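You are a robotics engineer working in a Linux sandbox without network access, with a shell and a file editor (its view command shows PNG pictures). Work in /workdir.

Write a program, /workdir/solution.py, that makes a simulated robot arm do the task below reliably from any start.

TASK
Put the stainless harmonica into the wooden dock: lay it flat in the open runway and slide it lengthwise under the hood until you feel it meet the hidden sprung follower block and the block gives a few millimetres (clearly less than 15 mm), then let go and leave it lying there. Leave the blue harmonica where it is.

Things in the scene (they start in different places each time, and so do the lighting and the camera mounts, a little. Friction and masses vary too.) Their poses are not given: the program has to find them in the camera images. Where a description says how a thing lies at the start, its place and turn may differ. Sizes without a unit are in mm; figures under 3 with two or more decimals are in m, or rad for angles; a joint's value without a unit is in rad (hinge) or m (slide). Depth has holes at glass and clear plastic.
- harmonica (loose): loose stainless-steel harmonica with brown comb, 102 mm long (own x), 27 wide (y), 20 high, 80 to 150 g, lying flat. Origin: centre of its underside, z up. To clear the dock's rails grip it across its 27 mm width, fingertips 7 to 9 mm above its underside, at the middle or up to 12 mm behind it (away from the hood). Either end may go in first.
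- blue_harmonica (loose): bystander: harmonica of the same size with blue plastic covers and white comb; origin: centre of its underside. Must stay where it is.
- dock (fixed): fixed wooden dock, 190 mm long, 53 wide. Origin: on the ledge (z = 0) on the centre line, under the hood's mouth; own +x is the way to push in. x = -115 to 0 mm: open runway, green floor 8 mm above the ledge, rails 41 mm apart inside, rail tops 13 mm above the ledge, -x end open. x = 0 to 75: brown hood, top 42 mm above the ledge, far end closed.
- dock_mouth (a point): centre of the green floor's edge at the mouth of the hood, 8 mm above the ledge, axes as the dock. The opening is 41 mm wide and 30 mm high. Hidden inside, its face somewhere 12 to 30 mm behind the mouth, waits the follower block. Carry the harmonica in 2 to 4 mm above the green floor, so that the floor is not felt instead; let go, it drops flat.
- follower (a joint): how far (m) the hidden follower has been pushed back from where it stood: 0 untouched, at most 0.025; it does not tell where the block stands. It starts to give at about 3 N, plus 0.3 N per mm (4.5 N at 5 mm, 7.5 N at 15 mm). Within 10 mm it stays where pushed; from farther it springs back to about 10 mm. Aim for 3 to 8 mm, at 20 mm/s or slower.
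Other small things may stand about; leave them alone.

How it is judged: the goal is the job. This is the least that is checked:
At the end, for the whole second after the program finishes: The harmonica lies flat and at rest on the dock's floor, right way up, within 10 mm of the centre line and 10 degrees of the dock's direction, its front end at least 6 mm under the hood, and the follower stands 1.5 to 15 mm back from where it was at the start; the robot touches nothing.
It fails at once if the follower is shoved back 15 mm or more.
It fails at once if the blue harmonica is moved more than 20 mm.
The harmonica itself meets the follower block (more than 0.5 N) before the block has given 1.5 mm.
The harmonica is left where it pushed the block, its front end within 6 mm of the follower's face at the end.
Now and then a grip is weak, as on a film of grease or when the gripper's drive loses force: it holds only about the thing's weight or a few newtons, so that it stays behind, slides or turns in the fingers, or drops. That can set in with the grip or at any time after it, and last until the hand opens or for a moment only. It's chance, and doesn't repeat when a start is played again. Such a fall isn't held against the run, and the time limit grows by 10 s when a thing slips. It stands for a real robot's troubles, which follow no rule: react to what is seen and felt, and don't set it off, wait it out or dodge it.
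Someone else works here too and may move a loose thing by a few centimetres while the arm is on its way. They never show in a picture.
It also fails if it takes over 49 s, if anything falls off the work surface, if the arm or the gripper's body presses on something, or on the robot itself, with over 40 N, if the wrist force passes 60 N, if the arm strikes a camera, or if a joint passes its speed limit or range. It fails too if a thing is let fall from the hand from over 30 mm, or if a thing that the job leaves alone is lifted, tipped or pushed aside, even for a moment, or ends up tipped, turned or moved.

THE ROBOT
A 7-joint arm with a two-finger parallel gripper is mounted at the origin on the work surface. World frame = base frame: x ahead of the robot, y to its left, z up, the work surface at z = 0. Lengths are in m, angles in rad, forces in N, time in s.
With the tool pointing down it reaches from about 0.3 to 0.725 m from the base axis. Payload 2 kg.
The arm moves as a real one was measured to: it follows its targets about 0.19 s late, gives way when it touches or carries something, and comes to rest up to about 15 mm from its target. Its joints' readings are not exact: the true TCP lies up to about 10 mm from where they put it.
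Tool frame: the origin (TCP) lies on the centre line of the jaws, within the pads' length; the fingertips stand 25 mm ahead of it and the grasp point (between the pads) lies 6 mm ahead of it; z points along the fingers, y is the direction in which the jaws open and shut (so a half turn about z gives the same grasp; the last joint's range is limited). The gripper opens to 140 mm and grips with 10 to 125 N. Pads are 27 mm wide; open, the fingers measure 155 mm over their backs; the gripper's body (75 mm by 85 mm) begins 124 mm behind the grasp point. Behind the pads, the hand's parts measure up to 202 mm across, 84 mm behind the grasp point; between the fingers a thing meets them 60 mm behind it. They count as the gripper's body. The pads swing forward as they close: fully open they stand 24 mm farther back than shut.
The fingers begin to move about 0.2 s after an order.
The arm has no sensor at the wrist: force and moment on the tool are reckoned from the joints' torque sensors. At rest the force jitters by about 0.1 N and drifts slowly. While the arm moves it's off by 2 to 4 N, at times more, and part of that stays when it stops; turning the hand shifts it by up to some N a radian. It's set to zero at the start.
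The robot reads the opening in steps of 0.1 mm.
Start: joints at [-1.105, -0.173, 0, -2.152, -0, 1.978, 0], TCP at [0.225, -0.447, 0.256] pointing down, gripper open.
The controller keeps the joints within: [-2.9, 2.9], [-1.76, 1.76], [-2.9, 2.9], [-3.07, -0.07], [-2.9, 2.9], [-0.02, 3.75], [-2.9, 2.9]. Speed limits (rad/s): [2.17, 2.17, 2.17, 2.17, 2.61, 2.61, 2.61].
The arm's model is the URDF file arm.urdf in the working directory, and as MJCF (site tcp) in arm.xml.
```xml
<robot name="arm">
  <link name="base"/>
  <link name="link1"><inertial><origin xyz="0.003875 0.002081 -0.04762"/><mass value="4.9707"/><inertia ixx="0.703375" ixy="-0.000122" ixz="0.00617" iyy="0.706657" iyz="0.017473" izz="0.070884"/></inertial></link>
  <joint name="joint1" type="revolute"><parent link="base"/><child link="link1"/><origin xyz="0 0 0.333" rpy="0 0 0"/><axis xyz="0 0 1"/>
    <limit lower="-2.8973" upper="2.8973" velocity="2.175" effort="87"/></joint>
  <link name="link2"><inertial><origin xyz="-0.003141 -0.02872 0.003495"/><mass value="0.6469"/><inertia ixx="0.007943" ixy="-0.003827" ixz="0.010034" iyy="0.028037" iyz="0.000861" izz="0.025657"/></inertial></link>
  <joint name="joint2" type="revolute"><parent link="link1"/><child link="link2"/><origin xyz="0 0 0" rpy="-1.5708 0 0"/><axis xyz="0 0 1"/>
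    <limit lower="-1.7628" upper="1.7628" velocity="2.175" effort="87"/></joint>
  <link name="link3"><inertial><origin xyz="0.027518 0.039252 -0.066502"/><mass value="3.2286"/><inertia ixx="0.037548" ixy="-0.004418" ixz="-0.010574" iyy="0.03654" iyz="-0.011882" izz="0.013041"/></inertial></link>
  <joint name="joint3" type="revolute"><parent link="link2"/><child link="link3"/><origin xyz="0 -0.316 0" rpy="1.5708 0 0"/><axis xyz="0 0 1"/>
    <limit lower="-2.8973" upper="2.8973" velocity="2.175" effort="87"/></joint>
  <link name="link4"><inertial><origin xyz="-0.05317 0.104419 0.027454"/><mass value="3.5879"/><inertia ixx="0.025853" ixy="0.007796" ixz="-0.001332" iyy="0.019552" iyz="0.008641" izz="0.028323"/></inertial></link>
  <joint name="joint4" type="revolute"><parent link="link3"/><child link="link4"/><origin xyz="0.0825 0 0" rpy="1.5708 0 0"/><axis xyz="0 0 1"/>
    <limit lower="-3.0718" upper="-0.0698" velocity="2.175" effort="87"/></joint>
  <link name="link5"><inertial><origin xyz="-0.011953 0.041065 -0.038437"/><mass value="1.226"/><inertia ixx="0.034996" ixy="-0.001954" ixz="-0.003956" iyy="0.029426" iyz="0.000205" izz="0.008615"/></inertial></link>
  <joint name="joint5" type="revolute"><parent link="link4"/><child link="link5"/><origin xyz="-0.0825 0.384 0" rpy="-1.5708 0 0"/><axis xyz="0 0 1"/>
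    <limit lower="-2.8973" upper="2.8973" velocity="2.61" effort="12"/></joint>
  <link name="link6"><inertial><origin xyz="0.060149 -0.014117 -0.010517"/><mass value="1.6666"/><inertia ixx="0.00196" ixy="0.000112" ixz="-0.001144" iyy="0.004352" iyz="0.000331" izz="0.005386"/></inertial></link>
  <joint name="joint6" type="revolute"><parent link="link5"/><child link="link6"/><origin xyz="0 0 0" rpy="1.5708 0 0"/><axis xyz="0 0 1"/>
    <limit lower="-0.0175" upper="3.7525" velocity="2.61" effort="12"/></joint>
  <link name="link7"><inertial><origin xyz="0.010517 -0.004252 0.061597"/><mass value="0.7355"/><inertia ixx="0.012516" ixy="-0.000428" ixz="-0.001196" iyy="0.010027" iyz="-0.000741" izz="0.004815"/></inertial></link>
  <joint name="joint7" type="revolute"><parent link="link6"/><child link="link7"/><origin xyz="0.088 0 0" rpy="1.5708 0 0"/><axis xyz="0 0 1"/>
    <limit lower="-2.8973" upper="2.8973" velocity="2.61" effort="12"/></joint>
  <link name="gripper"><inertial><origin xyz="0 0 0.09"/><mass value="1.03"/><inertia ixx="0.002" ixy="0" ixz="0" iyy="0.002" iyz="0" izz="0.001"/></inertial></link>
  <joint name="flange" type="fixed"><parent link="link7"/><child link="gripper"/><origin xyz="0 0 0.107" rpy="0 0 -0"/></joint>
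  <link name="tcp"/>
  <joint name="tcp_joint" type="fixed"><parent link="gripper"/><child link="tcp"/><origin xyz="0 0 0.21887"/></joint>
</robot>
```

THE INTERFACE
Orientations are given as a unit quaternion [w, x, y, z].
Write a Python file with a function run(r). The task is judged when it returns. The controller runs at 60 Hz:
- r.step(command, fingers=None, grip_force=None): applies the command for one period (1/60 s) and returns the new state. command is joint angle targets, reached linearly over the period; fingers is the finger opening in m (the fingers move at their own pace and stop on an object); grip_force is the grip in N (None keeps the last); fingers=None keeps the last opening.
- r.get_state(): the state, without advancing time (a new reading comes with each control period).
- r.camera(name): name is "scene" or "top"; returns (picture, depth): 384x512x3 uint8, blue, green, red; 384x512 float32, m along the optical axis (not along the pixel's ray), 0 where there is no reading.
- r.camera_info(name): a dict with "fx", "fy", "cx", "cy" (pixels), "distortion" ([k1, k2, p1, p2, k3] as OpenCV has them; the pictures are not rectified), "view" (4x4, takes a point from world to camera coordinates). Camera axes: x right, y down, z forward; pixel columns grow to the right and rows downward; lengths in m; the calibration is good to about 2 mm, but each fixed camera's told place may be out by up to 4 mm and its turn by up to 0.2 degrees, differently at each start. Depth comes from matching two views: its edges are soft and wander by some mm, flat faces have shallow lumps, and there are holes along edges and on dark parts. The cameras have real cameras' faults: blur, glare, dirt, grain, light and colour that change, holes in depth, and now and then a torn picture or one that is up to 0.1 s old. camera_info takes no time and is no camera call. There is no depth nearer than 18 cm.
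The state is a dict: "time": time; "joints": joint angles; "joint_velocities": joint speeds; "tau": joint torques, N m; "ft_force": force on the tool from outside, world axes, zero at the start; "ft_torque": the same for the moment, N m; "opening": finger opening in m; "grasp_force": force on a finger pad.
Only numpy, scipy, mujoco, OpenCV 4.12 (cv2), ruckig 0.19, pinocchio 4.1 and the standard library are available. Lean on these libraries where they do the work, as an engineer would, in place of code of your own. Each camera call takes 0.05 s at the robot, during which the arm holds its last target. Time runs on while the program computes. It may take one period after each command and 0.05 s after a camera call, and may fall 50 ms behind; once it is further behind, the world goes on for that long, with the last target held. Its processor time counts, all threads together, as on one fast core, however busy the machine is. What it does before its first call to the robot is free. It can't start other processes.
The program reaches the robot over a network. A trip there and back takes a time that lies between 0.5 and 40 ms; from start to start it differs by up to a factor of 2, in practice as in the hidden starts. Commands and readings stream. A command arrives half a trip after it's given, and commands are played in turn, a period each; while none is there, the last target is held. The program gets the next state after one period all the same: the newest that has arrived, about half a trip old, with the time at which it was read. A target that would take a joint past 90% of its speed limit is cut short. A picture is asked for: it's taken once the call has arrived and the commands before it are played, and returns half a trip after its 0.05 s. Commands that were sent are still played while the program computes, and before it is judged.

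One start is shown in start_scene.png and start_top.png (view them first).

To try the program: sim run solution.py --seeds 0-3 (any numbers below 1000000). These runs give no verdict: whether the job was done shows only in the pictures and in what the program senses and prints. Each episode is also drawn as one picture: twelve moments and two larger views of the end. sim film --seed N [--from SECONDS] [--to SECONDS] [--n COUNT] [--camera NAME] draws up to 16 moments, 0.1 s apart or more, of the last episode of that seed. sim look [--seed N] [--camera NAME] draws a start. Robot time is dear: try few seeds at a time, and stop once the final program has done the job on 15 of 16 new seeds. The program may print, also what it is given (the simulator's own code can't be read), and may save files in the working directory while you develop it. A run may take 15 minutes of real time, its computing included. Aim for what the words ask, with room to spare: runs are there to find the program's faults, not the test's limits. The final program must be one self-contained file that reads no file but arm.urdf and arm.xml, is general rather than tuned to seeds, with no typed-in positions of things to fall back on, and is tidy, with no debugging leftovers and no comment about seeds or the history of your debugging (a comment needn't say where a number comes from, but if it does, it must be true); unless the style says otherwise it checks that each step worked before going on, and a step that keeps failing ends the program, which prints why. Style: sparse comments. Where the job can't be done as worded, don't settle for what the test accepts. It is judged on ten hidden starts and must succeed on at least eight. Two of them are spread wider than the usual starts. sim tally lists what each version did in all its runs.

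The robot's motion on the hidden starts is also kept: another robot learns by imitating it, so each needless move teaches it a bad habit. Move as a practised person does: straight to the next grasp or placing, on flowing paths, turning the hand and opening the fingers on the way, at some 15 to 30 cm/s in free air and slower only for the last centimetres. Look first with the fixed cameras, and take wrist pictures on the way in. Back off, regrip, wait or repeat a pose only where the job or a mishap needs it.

View /workdir/start_scene.png

View /workdir/start_top.png

```bash
cd /workdir; ls -la; cat arm.xml; sim --help; nproc
```

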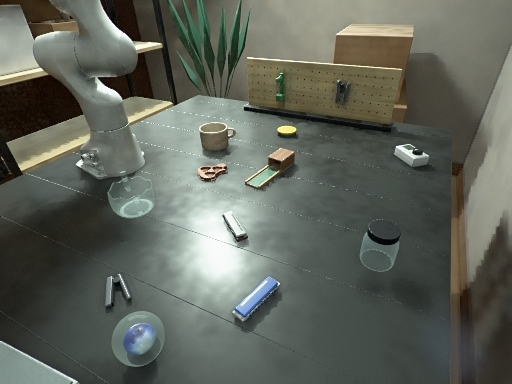

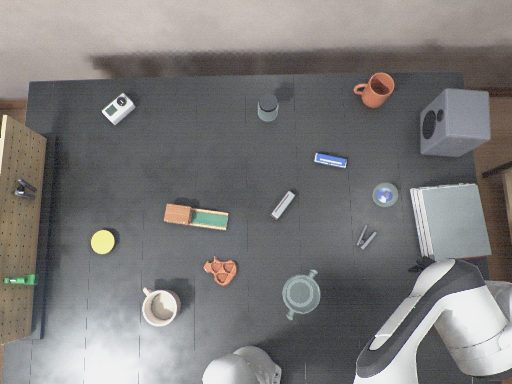

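```text
total 608
drwxr-xr-x  3 agent agent   4096 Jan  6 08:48 .
drwxr-xr-x 23 root  root    4096 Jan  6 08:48 ..
-rw-r--r--  1 agent agent   3564 Jan  1  1970 arm.urdf
-rw-r--r--  1 agent agent   2535 Jan  1  1970 arm.xml
drwxr-xr-x  2 agent agent   4096 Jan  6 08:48 pics
-rw-r--r--  1 agent agent 265002 Jan  1  1970 start_scene.png
-rw-r--r--  1 agent agent 331811 Jan  1  1970 start_top.png
<mujoco model="arm">
  <compiler angle="radian" eulerseq="XYZ"/>
  <worldbody>
    <body name="link1" pos="0 0 0.333" euler="0 0 0">
      <joint name="joint1" axis="0 0 1" range="-2.8973 2.8973" armature="0.186"/>
      <inertial pos="0.003875 0.002081 -0.04762" mass="4.9707" fullinertia="0.703375 0.706657 0.070884 -0.000122 0.00617 0.017473"/>
      <body name="link2" pos="0 0 0" euler="-1.5708 0 0">
        <joint name="joint2" axis="0 0 1" range="-1.7628 1.7628" armature="0.12"/>
        <inertial pos="-0.003141 -0.02872 0.003495" mass="0.6469" fullinertia="0.007943 0.028037 0.025657 -0.003827 0.010034 0.000861"/>
        <body name="link3" pos="0 -0.316 0" euler="1.5708 0 0">
          <joint name="joint3" axis="0 0 1" range="-2.8973 2.8973" armature="0.113"/>
          <inertial pos="0.027518 0.039252 -0.066502" mass="3.2286" fullinertia="0.037548 0.03654 0.013041 -0.004418 -0.010574 -0.011882"/>
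          <body name="link4" pos="0.0825 0 0" euler="1.5708 0 0">
            <joint name="joint4" axis="0 0 1" range="-3.0718 -0.0698" armature="0.0824"/>
            <inertial pos="-0.05317 0.104419 0.027454" mass="3.5879" fullinertia="0.025853 0.019552 0.028323 0.007796 -0.001332 0.008641"/>
            <body name="link5" pos="-0.0825 0.384 0" euler="-1.5708 0 0">
              <joint name="joint5" axis="0 0 1" range="-2.8973 2.8973" armature="0.0737"/>
              <inertial pos="-0.011953 0.041065 -0.038437" mass="1.226" fullinertia="0.034996 0.029426 0.008615 -0.001954 -0.003956 0.000205"/>
              <body name="link6" pos="0 0 0" euler="1.5708 0 0">
                <joint name="joint6" axis="0 0 1" range="-0.0175 3.7525" armature="0.0347"/>
                <inertial pos="0.060149 -0.014117 -0.010517" mass="1.6666" fullinertia="0.00196 0.004352 0.005386 0.000112 -0.001144 0.000331"/>
                <body name="link7" pos="0.088 0 0" euler="1.5708 0 0">
                  <joint name="joint7" axis="0 0 1" range="-2.8973 2.8973" armature="0.0344"/>
                  <inertial pos="0.010517 -0.004252 0.061597" mass="0.7355" fullinertia="0.012516 0.010027 0.004815 -0.000428 -0.001196 -0.000741"/>
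                  <body name="gripper" pos="0 0 0.107" euler="0 0 -0">
                    <inertial pos="0 0 0.090" mass="1.03" diaginertia="0.002 0.002 0.001"/>
                    <site name="tcp" pos="0 0 0.21887"/>
                  </body>
                </body>
              </body>
            </body>
          </body>
        </body>
      </body>
    </body>
  </worldbody>
</mujoco>usage: sim [-h] {run,look,film,tally} ...

positional arguments:
  {run,look,film,tally}

options:
  -h, --help            show this help message and exit
4
```

```bash
cd /workdir; sim run --help; sim look --help; sim film --help; sim tally; ls pics; which python python3; python3 -c "import matplotlib; print('mpl')"; python3 -c "import cv2,mujoco,pinocchio,ruckig;print(mujoco.__version__)"
```

```text
usage: sim run [-h] [--seeds SEEDS] [--film] program

positional arguments:
  program

options:
  -h, --help     show this help message and exit
  --seeds SEEDS
  --film
usage: sim look [-h] [--seed SEED] [--camera CAMERA]

options:
  -h, --help       show this help message and exit
  --seed SEED
  --camera CAMERA
usage: sim film [-h] [--seed SEED] [--from START] [--to STOP] [--n N]
                [--camera CAMERA]

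options:
  -h, --help       show this help message and exit
  --seed SEED
  --from START
  --to STOP
  --n N
  --camera CAMERA
no runs yet
/bin/python
/bin/python3
3.10.0
Traceback (most recent call last):
  File "<string>", line 1, in <module>
    import matplotlib; print('mpl')
    ^^^^^^^^^^^^^^^^^
ModuleNotFoundError: No module named 'matplotlib'
```

```bash
cd /workdir; mkdir -p data; cat > cap.py <<'E'
import numpy as np, pickle, os, time
def run(r):
    d={'info':{n:r.camera_info(n) for n in('scene','top')},'scene':[],'top':[]}
    s=r.get_state(); print(s)
    for i in range(4):
        for n in('top','scene'):
            d[n].append(r.camera(n))
    print(r.get_state()['time'])
    k=int(time.time()*1000)
    pickle.dump(d,open(f'data/cap_{k}.pkl','wb')); print(k)
    print(d['info'])
E
sim run cap.py --seeds 0-5; ls data pics
```

```text
seed 0: ran (1.96 s, 0.05 s of it while the program computed)
  peaks (forces smoothed over 0.04 s; joint_speed as a share of its limit): {'wrist_N': 0.05, 'joint_speed': 0.0}
  printed:
    {'time': 0.0, 'joints': array([-1.10500638e+00, -1.72539336e-01,  1.19708389e-05, -2.15126452e+00,
            7.81125638e-09,  1.97833134e+00,  1.17566655e-05]), 'joint_velocities': array([-1.61216069e-03, -1.04898039e-03, -1.21647235e-03, -4.23247404e-04,
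            8.78045293e-05,  1.70355778e-03,  5.54503410e-04]), 'tau': array([-2.00738371e-02, -2.56896992e+01, -1.73243603e-01,  2.38673278e+01,
            6.42076774e-01,  2.53878679e+00,  6.41706984e-02]), 'ft_force': array([0., 0., 0.]), 'ft_torque': array([-0.00354549, -0.00229335, -0.00533298]), 'grasp_force': 0.0, 'opening': 0.139977}
    0.65
    1799225450201
    {'scene': {'fx': 309.08000000000004, 'fy': 308.648, 'cx': 260.764, 'cy': 198.948, 'distortion': array([0., 0., 0., 0., 0.]), 'view': array([[ 8.84531005e-01,  4.66480698e-01,  8.12128157e-04,
            -4.40503040e-01],
           [ 2.86685509e-01, -5.42232074e-01, -7.89807443e-01,
            -1.48508631e-01],
           [-3.67989566e-01,  6.98841997e-01, -6.13354337e-01,
             1.00949939e+00],
           [ 0.00000000e+00,  0.00000000e+00,  0.00000000e+00,
             1.00000000e+00]])}, 'top': {'fx': 370.49066666666664, 'fy': 370.3306666666667, 'cx': 255.6653333333333, 'cy': 195.94799999999998, 'distortion': array([-7.390e-03, -5.318e-02, -5.800e-04,  2.000e-05,  3.621e-02]), 'view': array([[-0.02426539, -0.99970336, -0.00209362, -0.04470867],
           [-0.97803348,  0.024173  , -0.20704148,  0.52930812],
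           [ 0.20703067, -0.00297631, -0.97832992,  1.07031808],
           [ 0.        ,  0.        ,  0.        ,  1.        ]])}}
seed 1: ran (1.91 s, 0.07 s of it while the program computed)
  peaks (forces smoothed over 0.04 s; joint_speed as a share of its limit): {'wrist_N': 0.05, 'joint_speed': 0.0}
  printed:
    {'time': 0.0, 'joints': array([-1.10499881e+00, -1.72532402e-01,  1.41871753e-06, -2.15127205e+00,
            2.14524739e-06,  1.97835135e+00, -3.19902445e-06]), 'joint_velocities': array([-0.00139349, -0.00049364,  0.00163649,  0.00087039,  0.00027551,
            0.00056849,  0.00098292]), 'tau': array([-1.72285198e-02, -2.56685274e+01, -1.63065516e-01,  2.38925305e+01,
            6.60936400e-01,  2.54691827e+00,  6.38392040e-02]), 'ft_force': array([0., 0., 0.]), 'ft_torque': array([ 0.00526264, -0.01204067,  0.00356235]), 'grasp_force': 0.0, 'opening': 0.139977}
    0.6
    1799225448703
    {'scene': {'fx': 309.08000000000004, 'fy': 308.648, 'cx': 260.764, 'cy': 198.948, 'distortion': array([0., 0., 0., 0., 0.]), 'view': array([[ 0.89064374,  0.45464716,  0.00704916, -0.44687698],
           [ 0.26225004, -0.50095401, -0.82478482, -0.12893647],
           [-0.37145477,  0.73643808, -0.56540279,  1.00632849],
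           [ 0.        ,  0.        ,  0.        ,  1.        ]])}, 'top': {'fx': 370.49066666666664, 'fy': 370.3306666666667, 'cx': 255.6653333333333, 'cy': 195.94799999999998, 'distortion': array([-7.390e-03, -5.318e-02, -5.800e-04,  2.000e-05,  3.621e-02]), 'view': array([[-4.03043633e-02, -9.99153179e-01, -8.27546463e-03,
            -2.34063196e-02],
           [-9.75854803e-01,  4.11412208e-02, -2.14510612e-01,
             5.28010483e-01],
           [ 2.14669422e-01, -5.70061715e-04, -9.76686600e-01,
             1.09164657e+00],
           [ 0.00000000e+00,  0.00000000e+00,  0.00000000e+00,
             1.00000000e+00]])}}
seed 2: ran (2.01 s, 0.06 s of it while the program computed)
  peaks (forces smoothed over 0.04 s; joint_speed as a share of its limit): {'wrist_N': 0.05, 'joint_speed': 0.0}
  printed:
    {'time': 0.0, 'joints': array([-1.10498863e+00, -1.72532143e-01,  6.28516793e-06, -2.15126522e+00,
           -6.08689560e-06,  1.97835743e+00,  1.84357819e-06]), 'joint_velocities': array([ 8.15368183e-04,  1.02992976e-04,  9.18104240e-04, -1.51341362e-03,
            9.09140956e-05, -1.94509812e-04,  5.20676377e-04]), 'tau': array([-2.04557856e-02, -2.56879607e+01, -1.94708539e-01,  2.38670968e+01,
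            6.47877032e-01,  2.54022369e+00,  4.12699815e-02]), 'ft_force': array([0., 0., 0.]), 'ft_torque': array([ 0.00132538,  0.00691458, -0.00376594]), 'grasp_force': 0.0, 'opening': 0.139977}
    0.6917
    1799225447363
    {'scene': {'fx': 309.08000000000004, 'fy': 308.648, 'cx': 260.764, 'cy': 198.948, 'distortion': array([0., 0., 0., 0., 0.]), 'view': array([[ 0.88037421,  0.47381994, -0.02087834, -0.44197993],
           [ 0.27622419, -0.54802438, -0.78953751, -0.15628854],
           [-0.38554046,  0.68932136, -0.61334706,  1.01512023],
           [ 0.        ,  0.        ,  0.        ,  1.        ]])}, 'top': {'fx': 370.49066666666664, 'fy': 370.3306666666667, 'cx': 255.6653333333333, 'cy': 195.94799999999998, 'distortion': array([-7.390e-03, -5.318e-02, -5.800e-04,  2.000e-05,  3.621e-02]), 'view': array([[-1.05400380e-01, -9.94425644e-01,  2.89791657e-03,
             6.75735700e-04],
           [-9.72137862e-01,  1.02423622e-01, -2.10849186e-01,
             5.33598582e-01],
           [ 2.09377023e-01, -2.50407587e-02, -9.77514308e-01,
             1.09444410e+00],
           [ 0.00000000e+00,  0.00000000e+00,  0.00000000e+00,
             1.00000000e+00]])}}
seed 3: ran (1.92 s)
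  peaks (forces smoothed over 0.04 s; joint_speed as a share of its limit): {'wrist_N': 0.05, 'joint_speed': 0.0}
  printed:
    {'time': 0.0, 'joints': array([-1.10499596e+00, -1.72533505e-01, -1.27218200e-06, -2.15126608e+00,
            1.23289196e-05,  1.97834737e+00,  4.22950296e-06]), 'joint_velocities': array([ 3.48096215e-05,  3.98120548e-04, -2.73139381e-04, -1.16524617e-03,
           -6.33559460e-04, -1.47643073e-03,  3.25669613e-04]), 'tau': array([ 1.03917363e-03, -2.56789196e+01, -1.83654943e-01,  2.38477616e+01,
            6.47326602e-01,  2.55251237e+00,  6.82578622e-02]), 'ft_force': array([0., 0., 0.]), 'ft_torque': array([-0.00350251, -0.00486913, -0.00744574]), 'grasp_force': 0.0, 'opening': 0.139977}
    0.6167
    1799225448686
    {'scene': {'fx': 309.08000000000004, 'fy': 308.648, 'cx': 260.764, 'cy': 198.948, 'distortion': array([0., 0., 0., 0., 0.]), 'view': array([[ 0.8801222 ,  0.4747283 , -0.00423709, -0.44059809],
           [ 0.28500219, -0.5354753 , -0.79500941, -0.16081422],
           [-0.37968233,  0.69849785, -0.6065823 ,  1.02351044],
           [ 0.        ,  0.        ,  0.        ,  1.        ]])}, 'top': {'fx': 370.49066666666664, 'fy': 370.3306666666667, 'cx': 255.6653333333333, 'cy': 195.94799999999998, 'distortion': array([-7.390e-03, -5.318e-02, -5.800e-04,  2.000e-05,  3.621e-02]), 'view': array([[ 0.02297912, -0.99970983, -0.00722604, -0.04189298],
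           [-0.98331794, -0.02129662, -0.18064405,  0.51075766],
           [ 0.18043774,  0.01125653, -0.98352199,  1.11000189],
           [ 0.        ,  0.        ,  0.        ,  1.        ]])}}
seed 4: ran (1.85 s)
  peaks (forces smoothed over 0.04 s; joint_speed as a share of its limit): {'wrist_N': 0.05, 'joint_speed': 0.0}
  printed:
    {'time': 0.0, 'joints': array([-1.10499703e+00, -1.72532084e-01,  4.14852453e-06, -2.15126002e+00,
            3.72361070e-06,  1.97834685e+00, -1.21901752e-05]), 'joint_velocities': array([-5.49149129e-04, -1.09372125e-03, -6.64545719e-04, -7.05766353e-05,
           -6.00423846e-05, -8.66117578e-04,  3.21792459e-04]), 'tau': array([-1.28578950e-02, -2.57050952e+01, -1.91391829e-01,  2.38709795e+01,
            6.37695259e-01,  2.56809602e+00,  3.61411005e-02]), 'ft_force': array([0., 0., 0.]), 'ft_torque': array([ 0.01382985, -0.00993317,  0.01485167]), 'grasp_force': 0.0, 'opening': 0.139977}
    0.5417
    1799225459966
    {'scene': {'fx': 309.08000000000004, 'fy': 308.648, 'cx': 260.764, 'cy': 198.948, 'distortion': array([0., 0., 0., 0., 0.]), 'view': array([[ 0.86993798,  0.49306618, -0.00967733, -0.42945857],
           [ 0.28154276, -0.51265779, -0.81112001, -0.12443971],
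           [-0.404897  ,  0.70289952, -0.5847997 ,  1.01598436],
           [ 0.        ,  0.        ,  0.        ,  1.        ]])}, 'top': {'fx': 370.49066666666664, 'fy': 370.3306666666667, 'cx': 255.6653333333333, 'cy': 195.94799999999998, 'distortion': array([-7.390e-03, -5.318e-02, -5.800e-04,  2.000e-05,  3.621e-02]), 'view': array([[ 0.08921076, -0.9960043 ,  0.00410775, -0.08696682],
           [-0.97241534, -0.08798886, -0.216024  ,  0.52350923],
           [ 0.21552227,  0.01527722, -0.97637941,  1.09596937],
           [ 0.        ,  0.        ,  0.        ,  1.        ]])}}
seed 5: ran (1.96 s)
  peaks (forces smoothed over 0.04 s; joint_speed as a share of its limit): {'wrist_N': 0.05, 'joint_speed': 0.0}
  printed:
    {'time': 0.0, 'joints': array([-1.10499539e+00, -1.72540107e-01,  2.18107762e-06, -2.15127762e+00,
            5.16098300e-06,  1.97833734e+00, -1.44818916e-05]), 'joint_velocities': array([-8.50252143e-04, -1.75520910e-03,  4.76688427e-04, -4.46558331e-04,
            2.55773571e-05, -2.45257099e-03, -5.45199030e-04]), 'tau': array([-4.02716412e-03, -2.57102375e+01, -1.71987481e-01,  2.38380163e+01,
            6.33874746e-01,  2.53496569e+00,  7.28106154e-02]), 'ft_force': array([0., 0., 0.]), 'ft_torque': array([-0.00116878,  0.00312846,  0.00501495]), 'grasp_force': 0.0, 'opening': 0.139977}
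    0.6417
    1799225460889
    {'scene': {'fx': 309.08000000000004, 'fy': 308.648, 'cx': 260.764, 'cy': 198.948, 'distortion': array([0., 0., 0., 0., 0.]), 'view': array([[ 0.89108449,  0.45351684,  0.01705619, -0.45991074],
           [ 0.2798866 , -0.51956919, -0.80728641, -0.14034477],
           [-0.35725611,  0.7241342 , -0.58991333,  1.00761448],
           [ 0.        ,  0.        ,  0.        ,  1.        ]])}, 'top': {'fx': 370.49066666666664, 'fy': 370.3306666666667, 'cx': 255.6653333333333, 'cy': 195.94799999999998, 'distortion': array([-7.390e-03, -5.318e-02, -5.800e-04,  2.000e-05,  3.621e-02]), 'view': array([[-0.1069702 , -0.99425793, -0.00292426,  0.00251814],
           [-0.97337805,  0.10532252, -0.20357389,  0.52287511],
           [ 0.20271295, -0.01892993, -0.97905522,  1.08692937],
           [ 0.        ,  0.        ,  0.        ,  1.        ]])}}
6 run
data:
cap_1799225447363.pkl
cap_1799225448686.pkl
cap_1799225448703.pkl
cap_1799225450201.pkl
cap_1799225459966.pkl
cap_1799225460889.pkl

pics:
```

```bash
cd /workdir/data; mv cap_*0201.pkl s0.pkl; mv cap_*8703.pkl s1.pkl; mv cap_*7363.pkl s2.pkl; mv cap_*8686.pkl s3.pkl; mv cap_*9966.pkl s4.pkl; mv cap_*0889.pkl s5.pkl; cd ..
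cat > v.py <<'E'
import pickle,cv2,numpy as np
for n in('top','scene'):
    ims=[pickle.load(open(f'data/s{i}.pkl','rb'))[n][0][0] for i in range(6)]
    cv2.imwrite(f'all_{n}.png',np.vstack([np.hstack(ims[:3]),np.hstack(ims[3:])]))
E
python v.py; ls pics .
```

View /workdir/all_top.png

View /workdir/all_scene.png

```text
.:
all_scene.png
all_top.png
arm.urdf
arm.xml
cap.py
data
pics
start_scene.png
start_top.png
v.py

pics:
```

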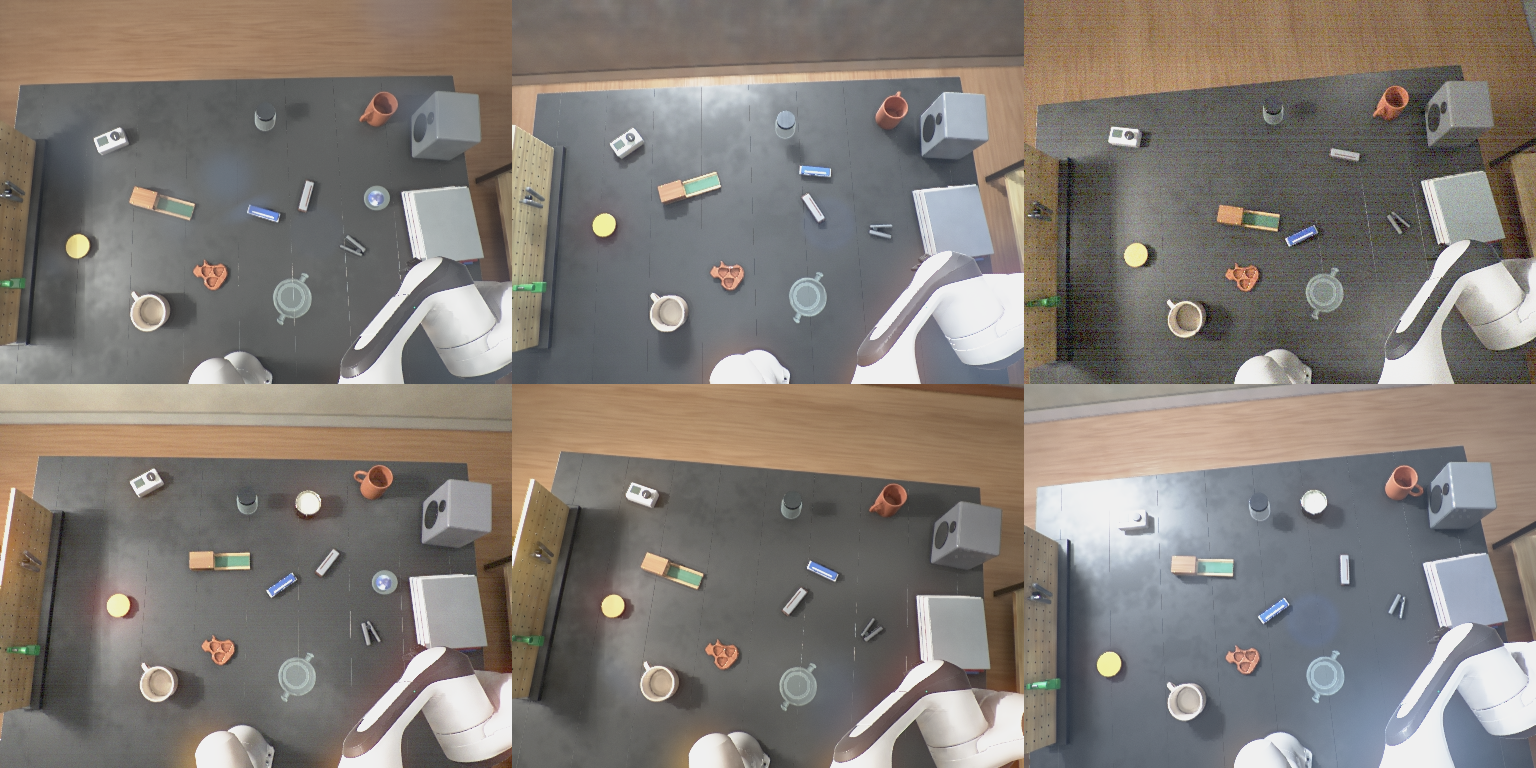

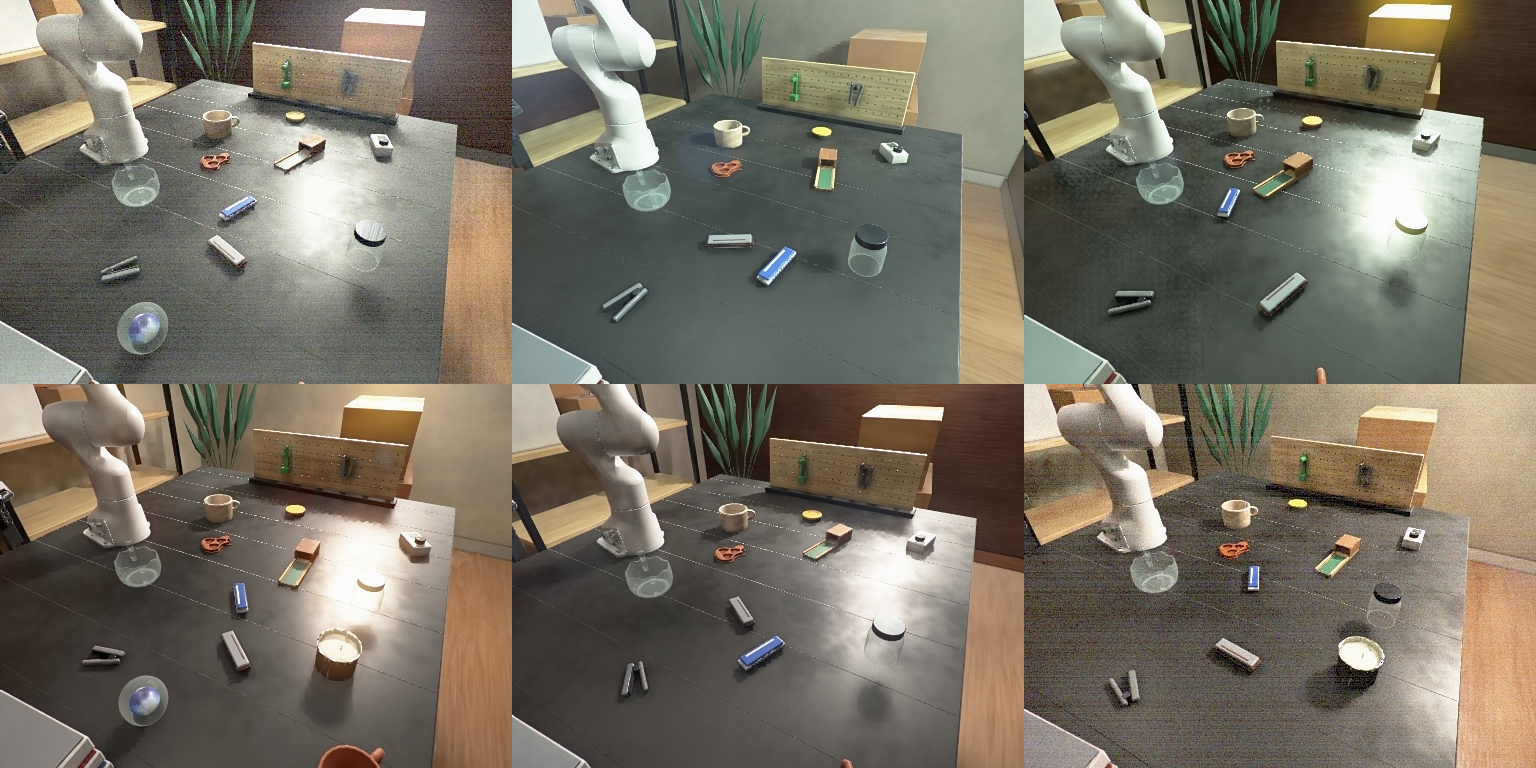

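```bash
cd /workdir; cat > v2.py <<'E'
import pickle,cv2,numpy as np
def cloud(info,dep):
    K=np.array([[info['fx'],0,info['cx']],[0,info['fy'],info['cy']],[0,0,1]])
    u,v=np.meshgrid(np.arange(512.),np.arange(384.))
    p=cv2.undistortPoints(np.stack([u,v],-1).reshape(-1,1,2),K,info['distortion']).reshape(384,512,2)
    P=np.dstack([p*dep[...,None],dep]); T=np.linalg.inv(info['view'])
    return P@T[:3,:3].T+T[:3,3]
if __name__=='__main__':
  for n in('top','scene'):
    ims=[]
    for i in range(6):
        d=pickle.load(open(f'data/s{i}.pkl','rb'))
        dep=d[n][0][1]; P=cloud(d['info'][n],dep)
        im=cv2.applyColorMap(np.clip((P[...,2]+.01)/.06*255,0,255).astype('u1'),cv2.COLORMAP_TURBO); im[dep==0]=0
        ims.append(im)
        m=(abs(P[...,2])<.01)&(dep>0)&(P[...,0]>.3)&(P[...,0]<.75)&(abs(P[...,1])<.4)
        A=np.c_[P[m][:,:2]-[.5,0],np.ones(m.sum())]; c=np.linalg.lstsq(A,P[m][:,2],rcond=None)[0]
        dd=d[n][1][1]-dep
        print(n,i,c.round(4),np.std(P[m][:,2]-A@c).round(4), np.std(dd[m&(d[n][1][1]>0)]), np.linalg.inv(d['info'][n]['view'])[:3,3].round(3))
    cv2.imwrite(f'all_{n}.png',np.vstack([np.hstack(ims[:3]),np.hstack(ims[3:])]))
E
python v2.py
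```

View /workdir/all_top.png

View /workdir/all_scene.png

```text
top 0 [-0.0009  0.001   0.0028] 0.003 0.003962522 [ 0.295 -0.054  1.157]
top 1 [-0.001   0.0039  0.0006] 0.0033 0.004226953 [ 0.28  -0.044  1.179]
top 2 [0.0033 0.0003 0.002 ] 0.0032 0.0040810048 [ 0.29  -0.027  1.182]
top 3 [-0.0019 -0.0022  0.0012] 0.0032 0.0041731913 [ 0.303 -0.043  1.184]
top 4 [-0.002   0.      0.0015] 0.0033 0.0041700886 [ 0.281 -0.057  1.184]
top 5 [ 0.001   0.0009 -0.0053] 0.0031 0.003925767 [ 0.289 -0.032  1.171]
scene 0 [-0.0041  0.0024  0.0058] 0.0015 0.0027184049 [ 0.804 -0.581  0.502]
scene 1 [0.0005 0.0026 0.0005] 0.0019 0.0027941705 [ 0.806 -0.603  0.466]
scene 2 [-0.001   0.0045  0.0009] 0.0019 0.0028635461 [ 0.824 -0.576  0.49 ]
scene 3 [ 0.0003 -0.0009 -0.0024] 0.0023 0.0028835756 [ 0.822 -0.592  0.491]
scene 4 [-0.0022  0.0016  0.0035] 0.0016 0.002748421 [ 0.82  -0.566  0.489]
scene 5 [-0.0008 -0.0004 -0.0002] 0.0019 0.002888682 [ 0.809 -0.594  0.489]
```

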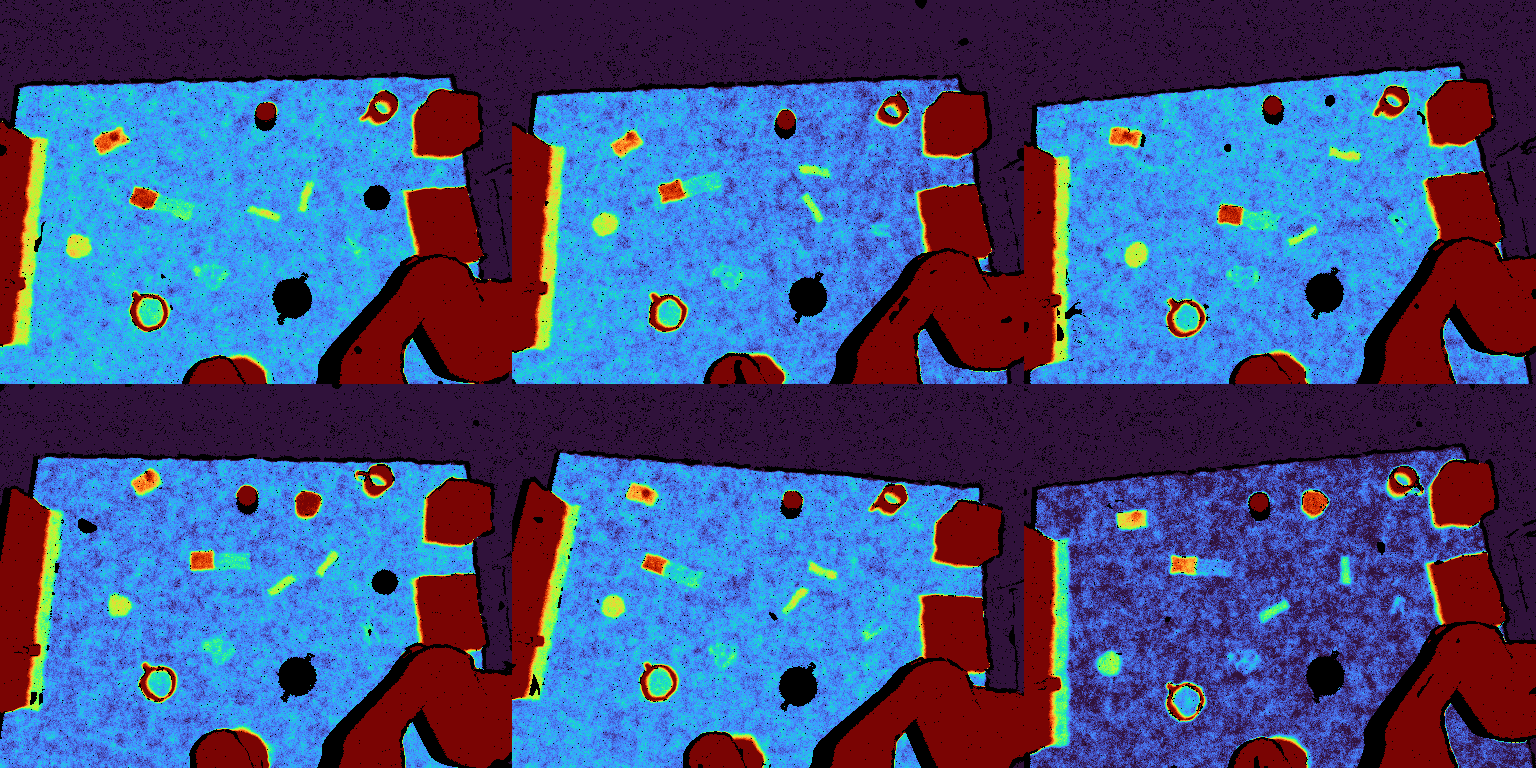

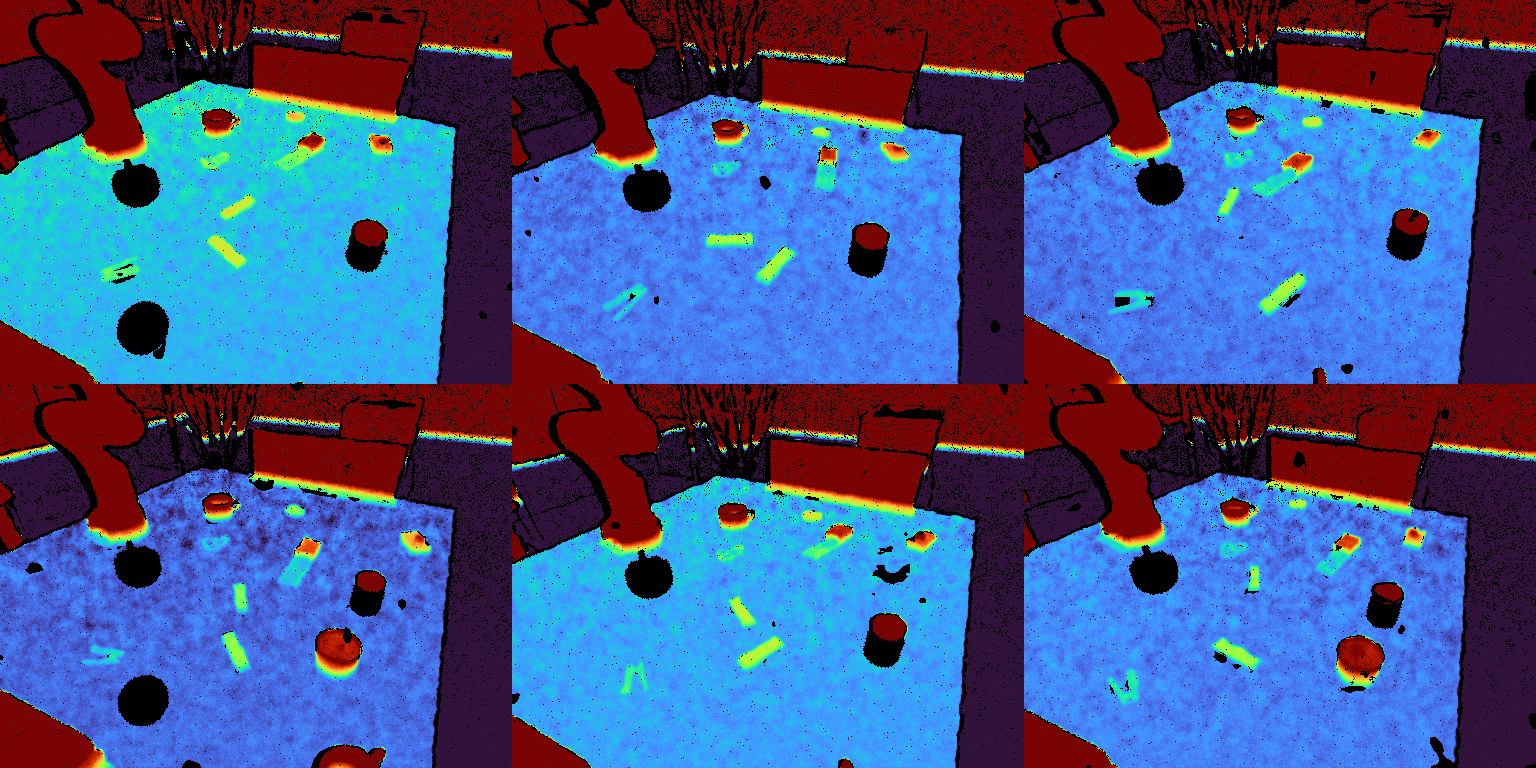

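```bash
cd /workdir; cat > v3.py <<'E'
import pickle,cv2,numpy as np
C={'top':[((162,203),(306,195)),((177,187),(301,208)),((224,218),(321,154)),((220,177),(328,178)),((160,187),(283,217)),((178,183),(321,186))],
'scene':[((300,154),(227,251)),((314,168),(217,240)),((259,174),(259,293)),((299,178),(235,267)),((315,158),(229,228)),((314,172),(213,269))]}
rows=[]
for n in('top','scene'):
  for k in (0,1):
    row=[]
    for i in range(6):
        d=pickle.load(open(f'data/s{i}.pkl','rb'))
        im=np.mean([x[0] for x in d[n]],0).astype('u1'); x,y=C[n][i][k]
        row.append(cv2.resize(im[y-32:y+32,x-40:x+40],None,fx=4,fy=4,interpolation=cv2.INTER_CUBIC))
    rows.append(np.hstack(row))
cv2.imwrite('z.png',np.vstack(rows))
E
python v3.py
```

View /workdir/z.png

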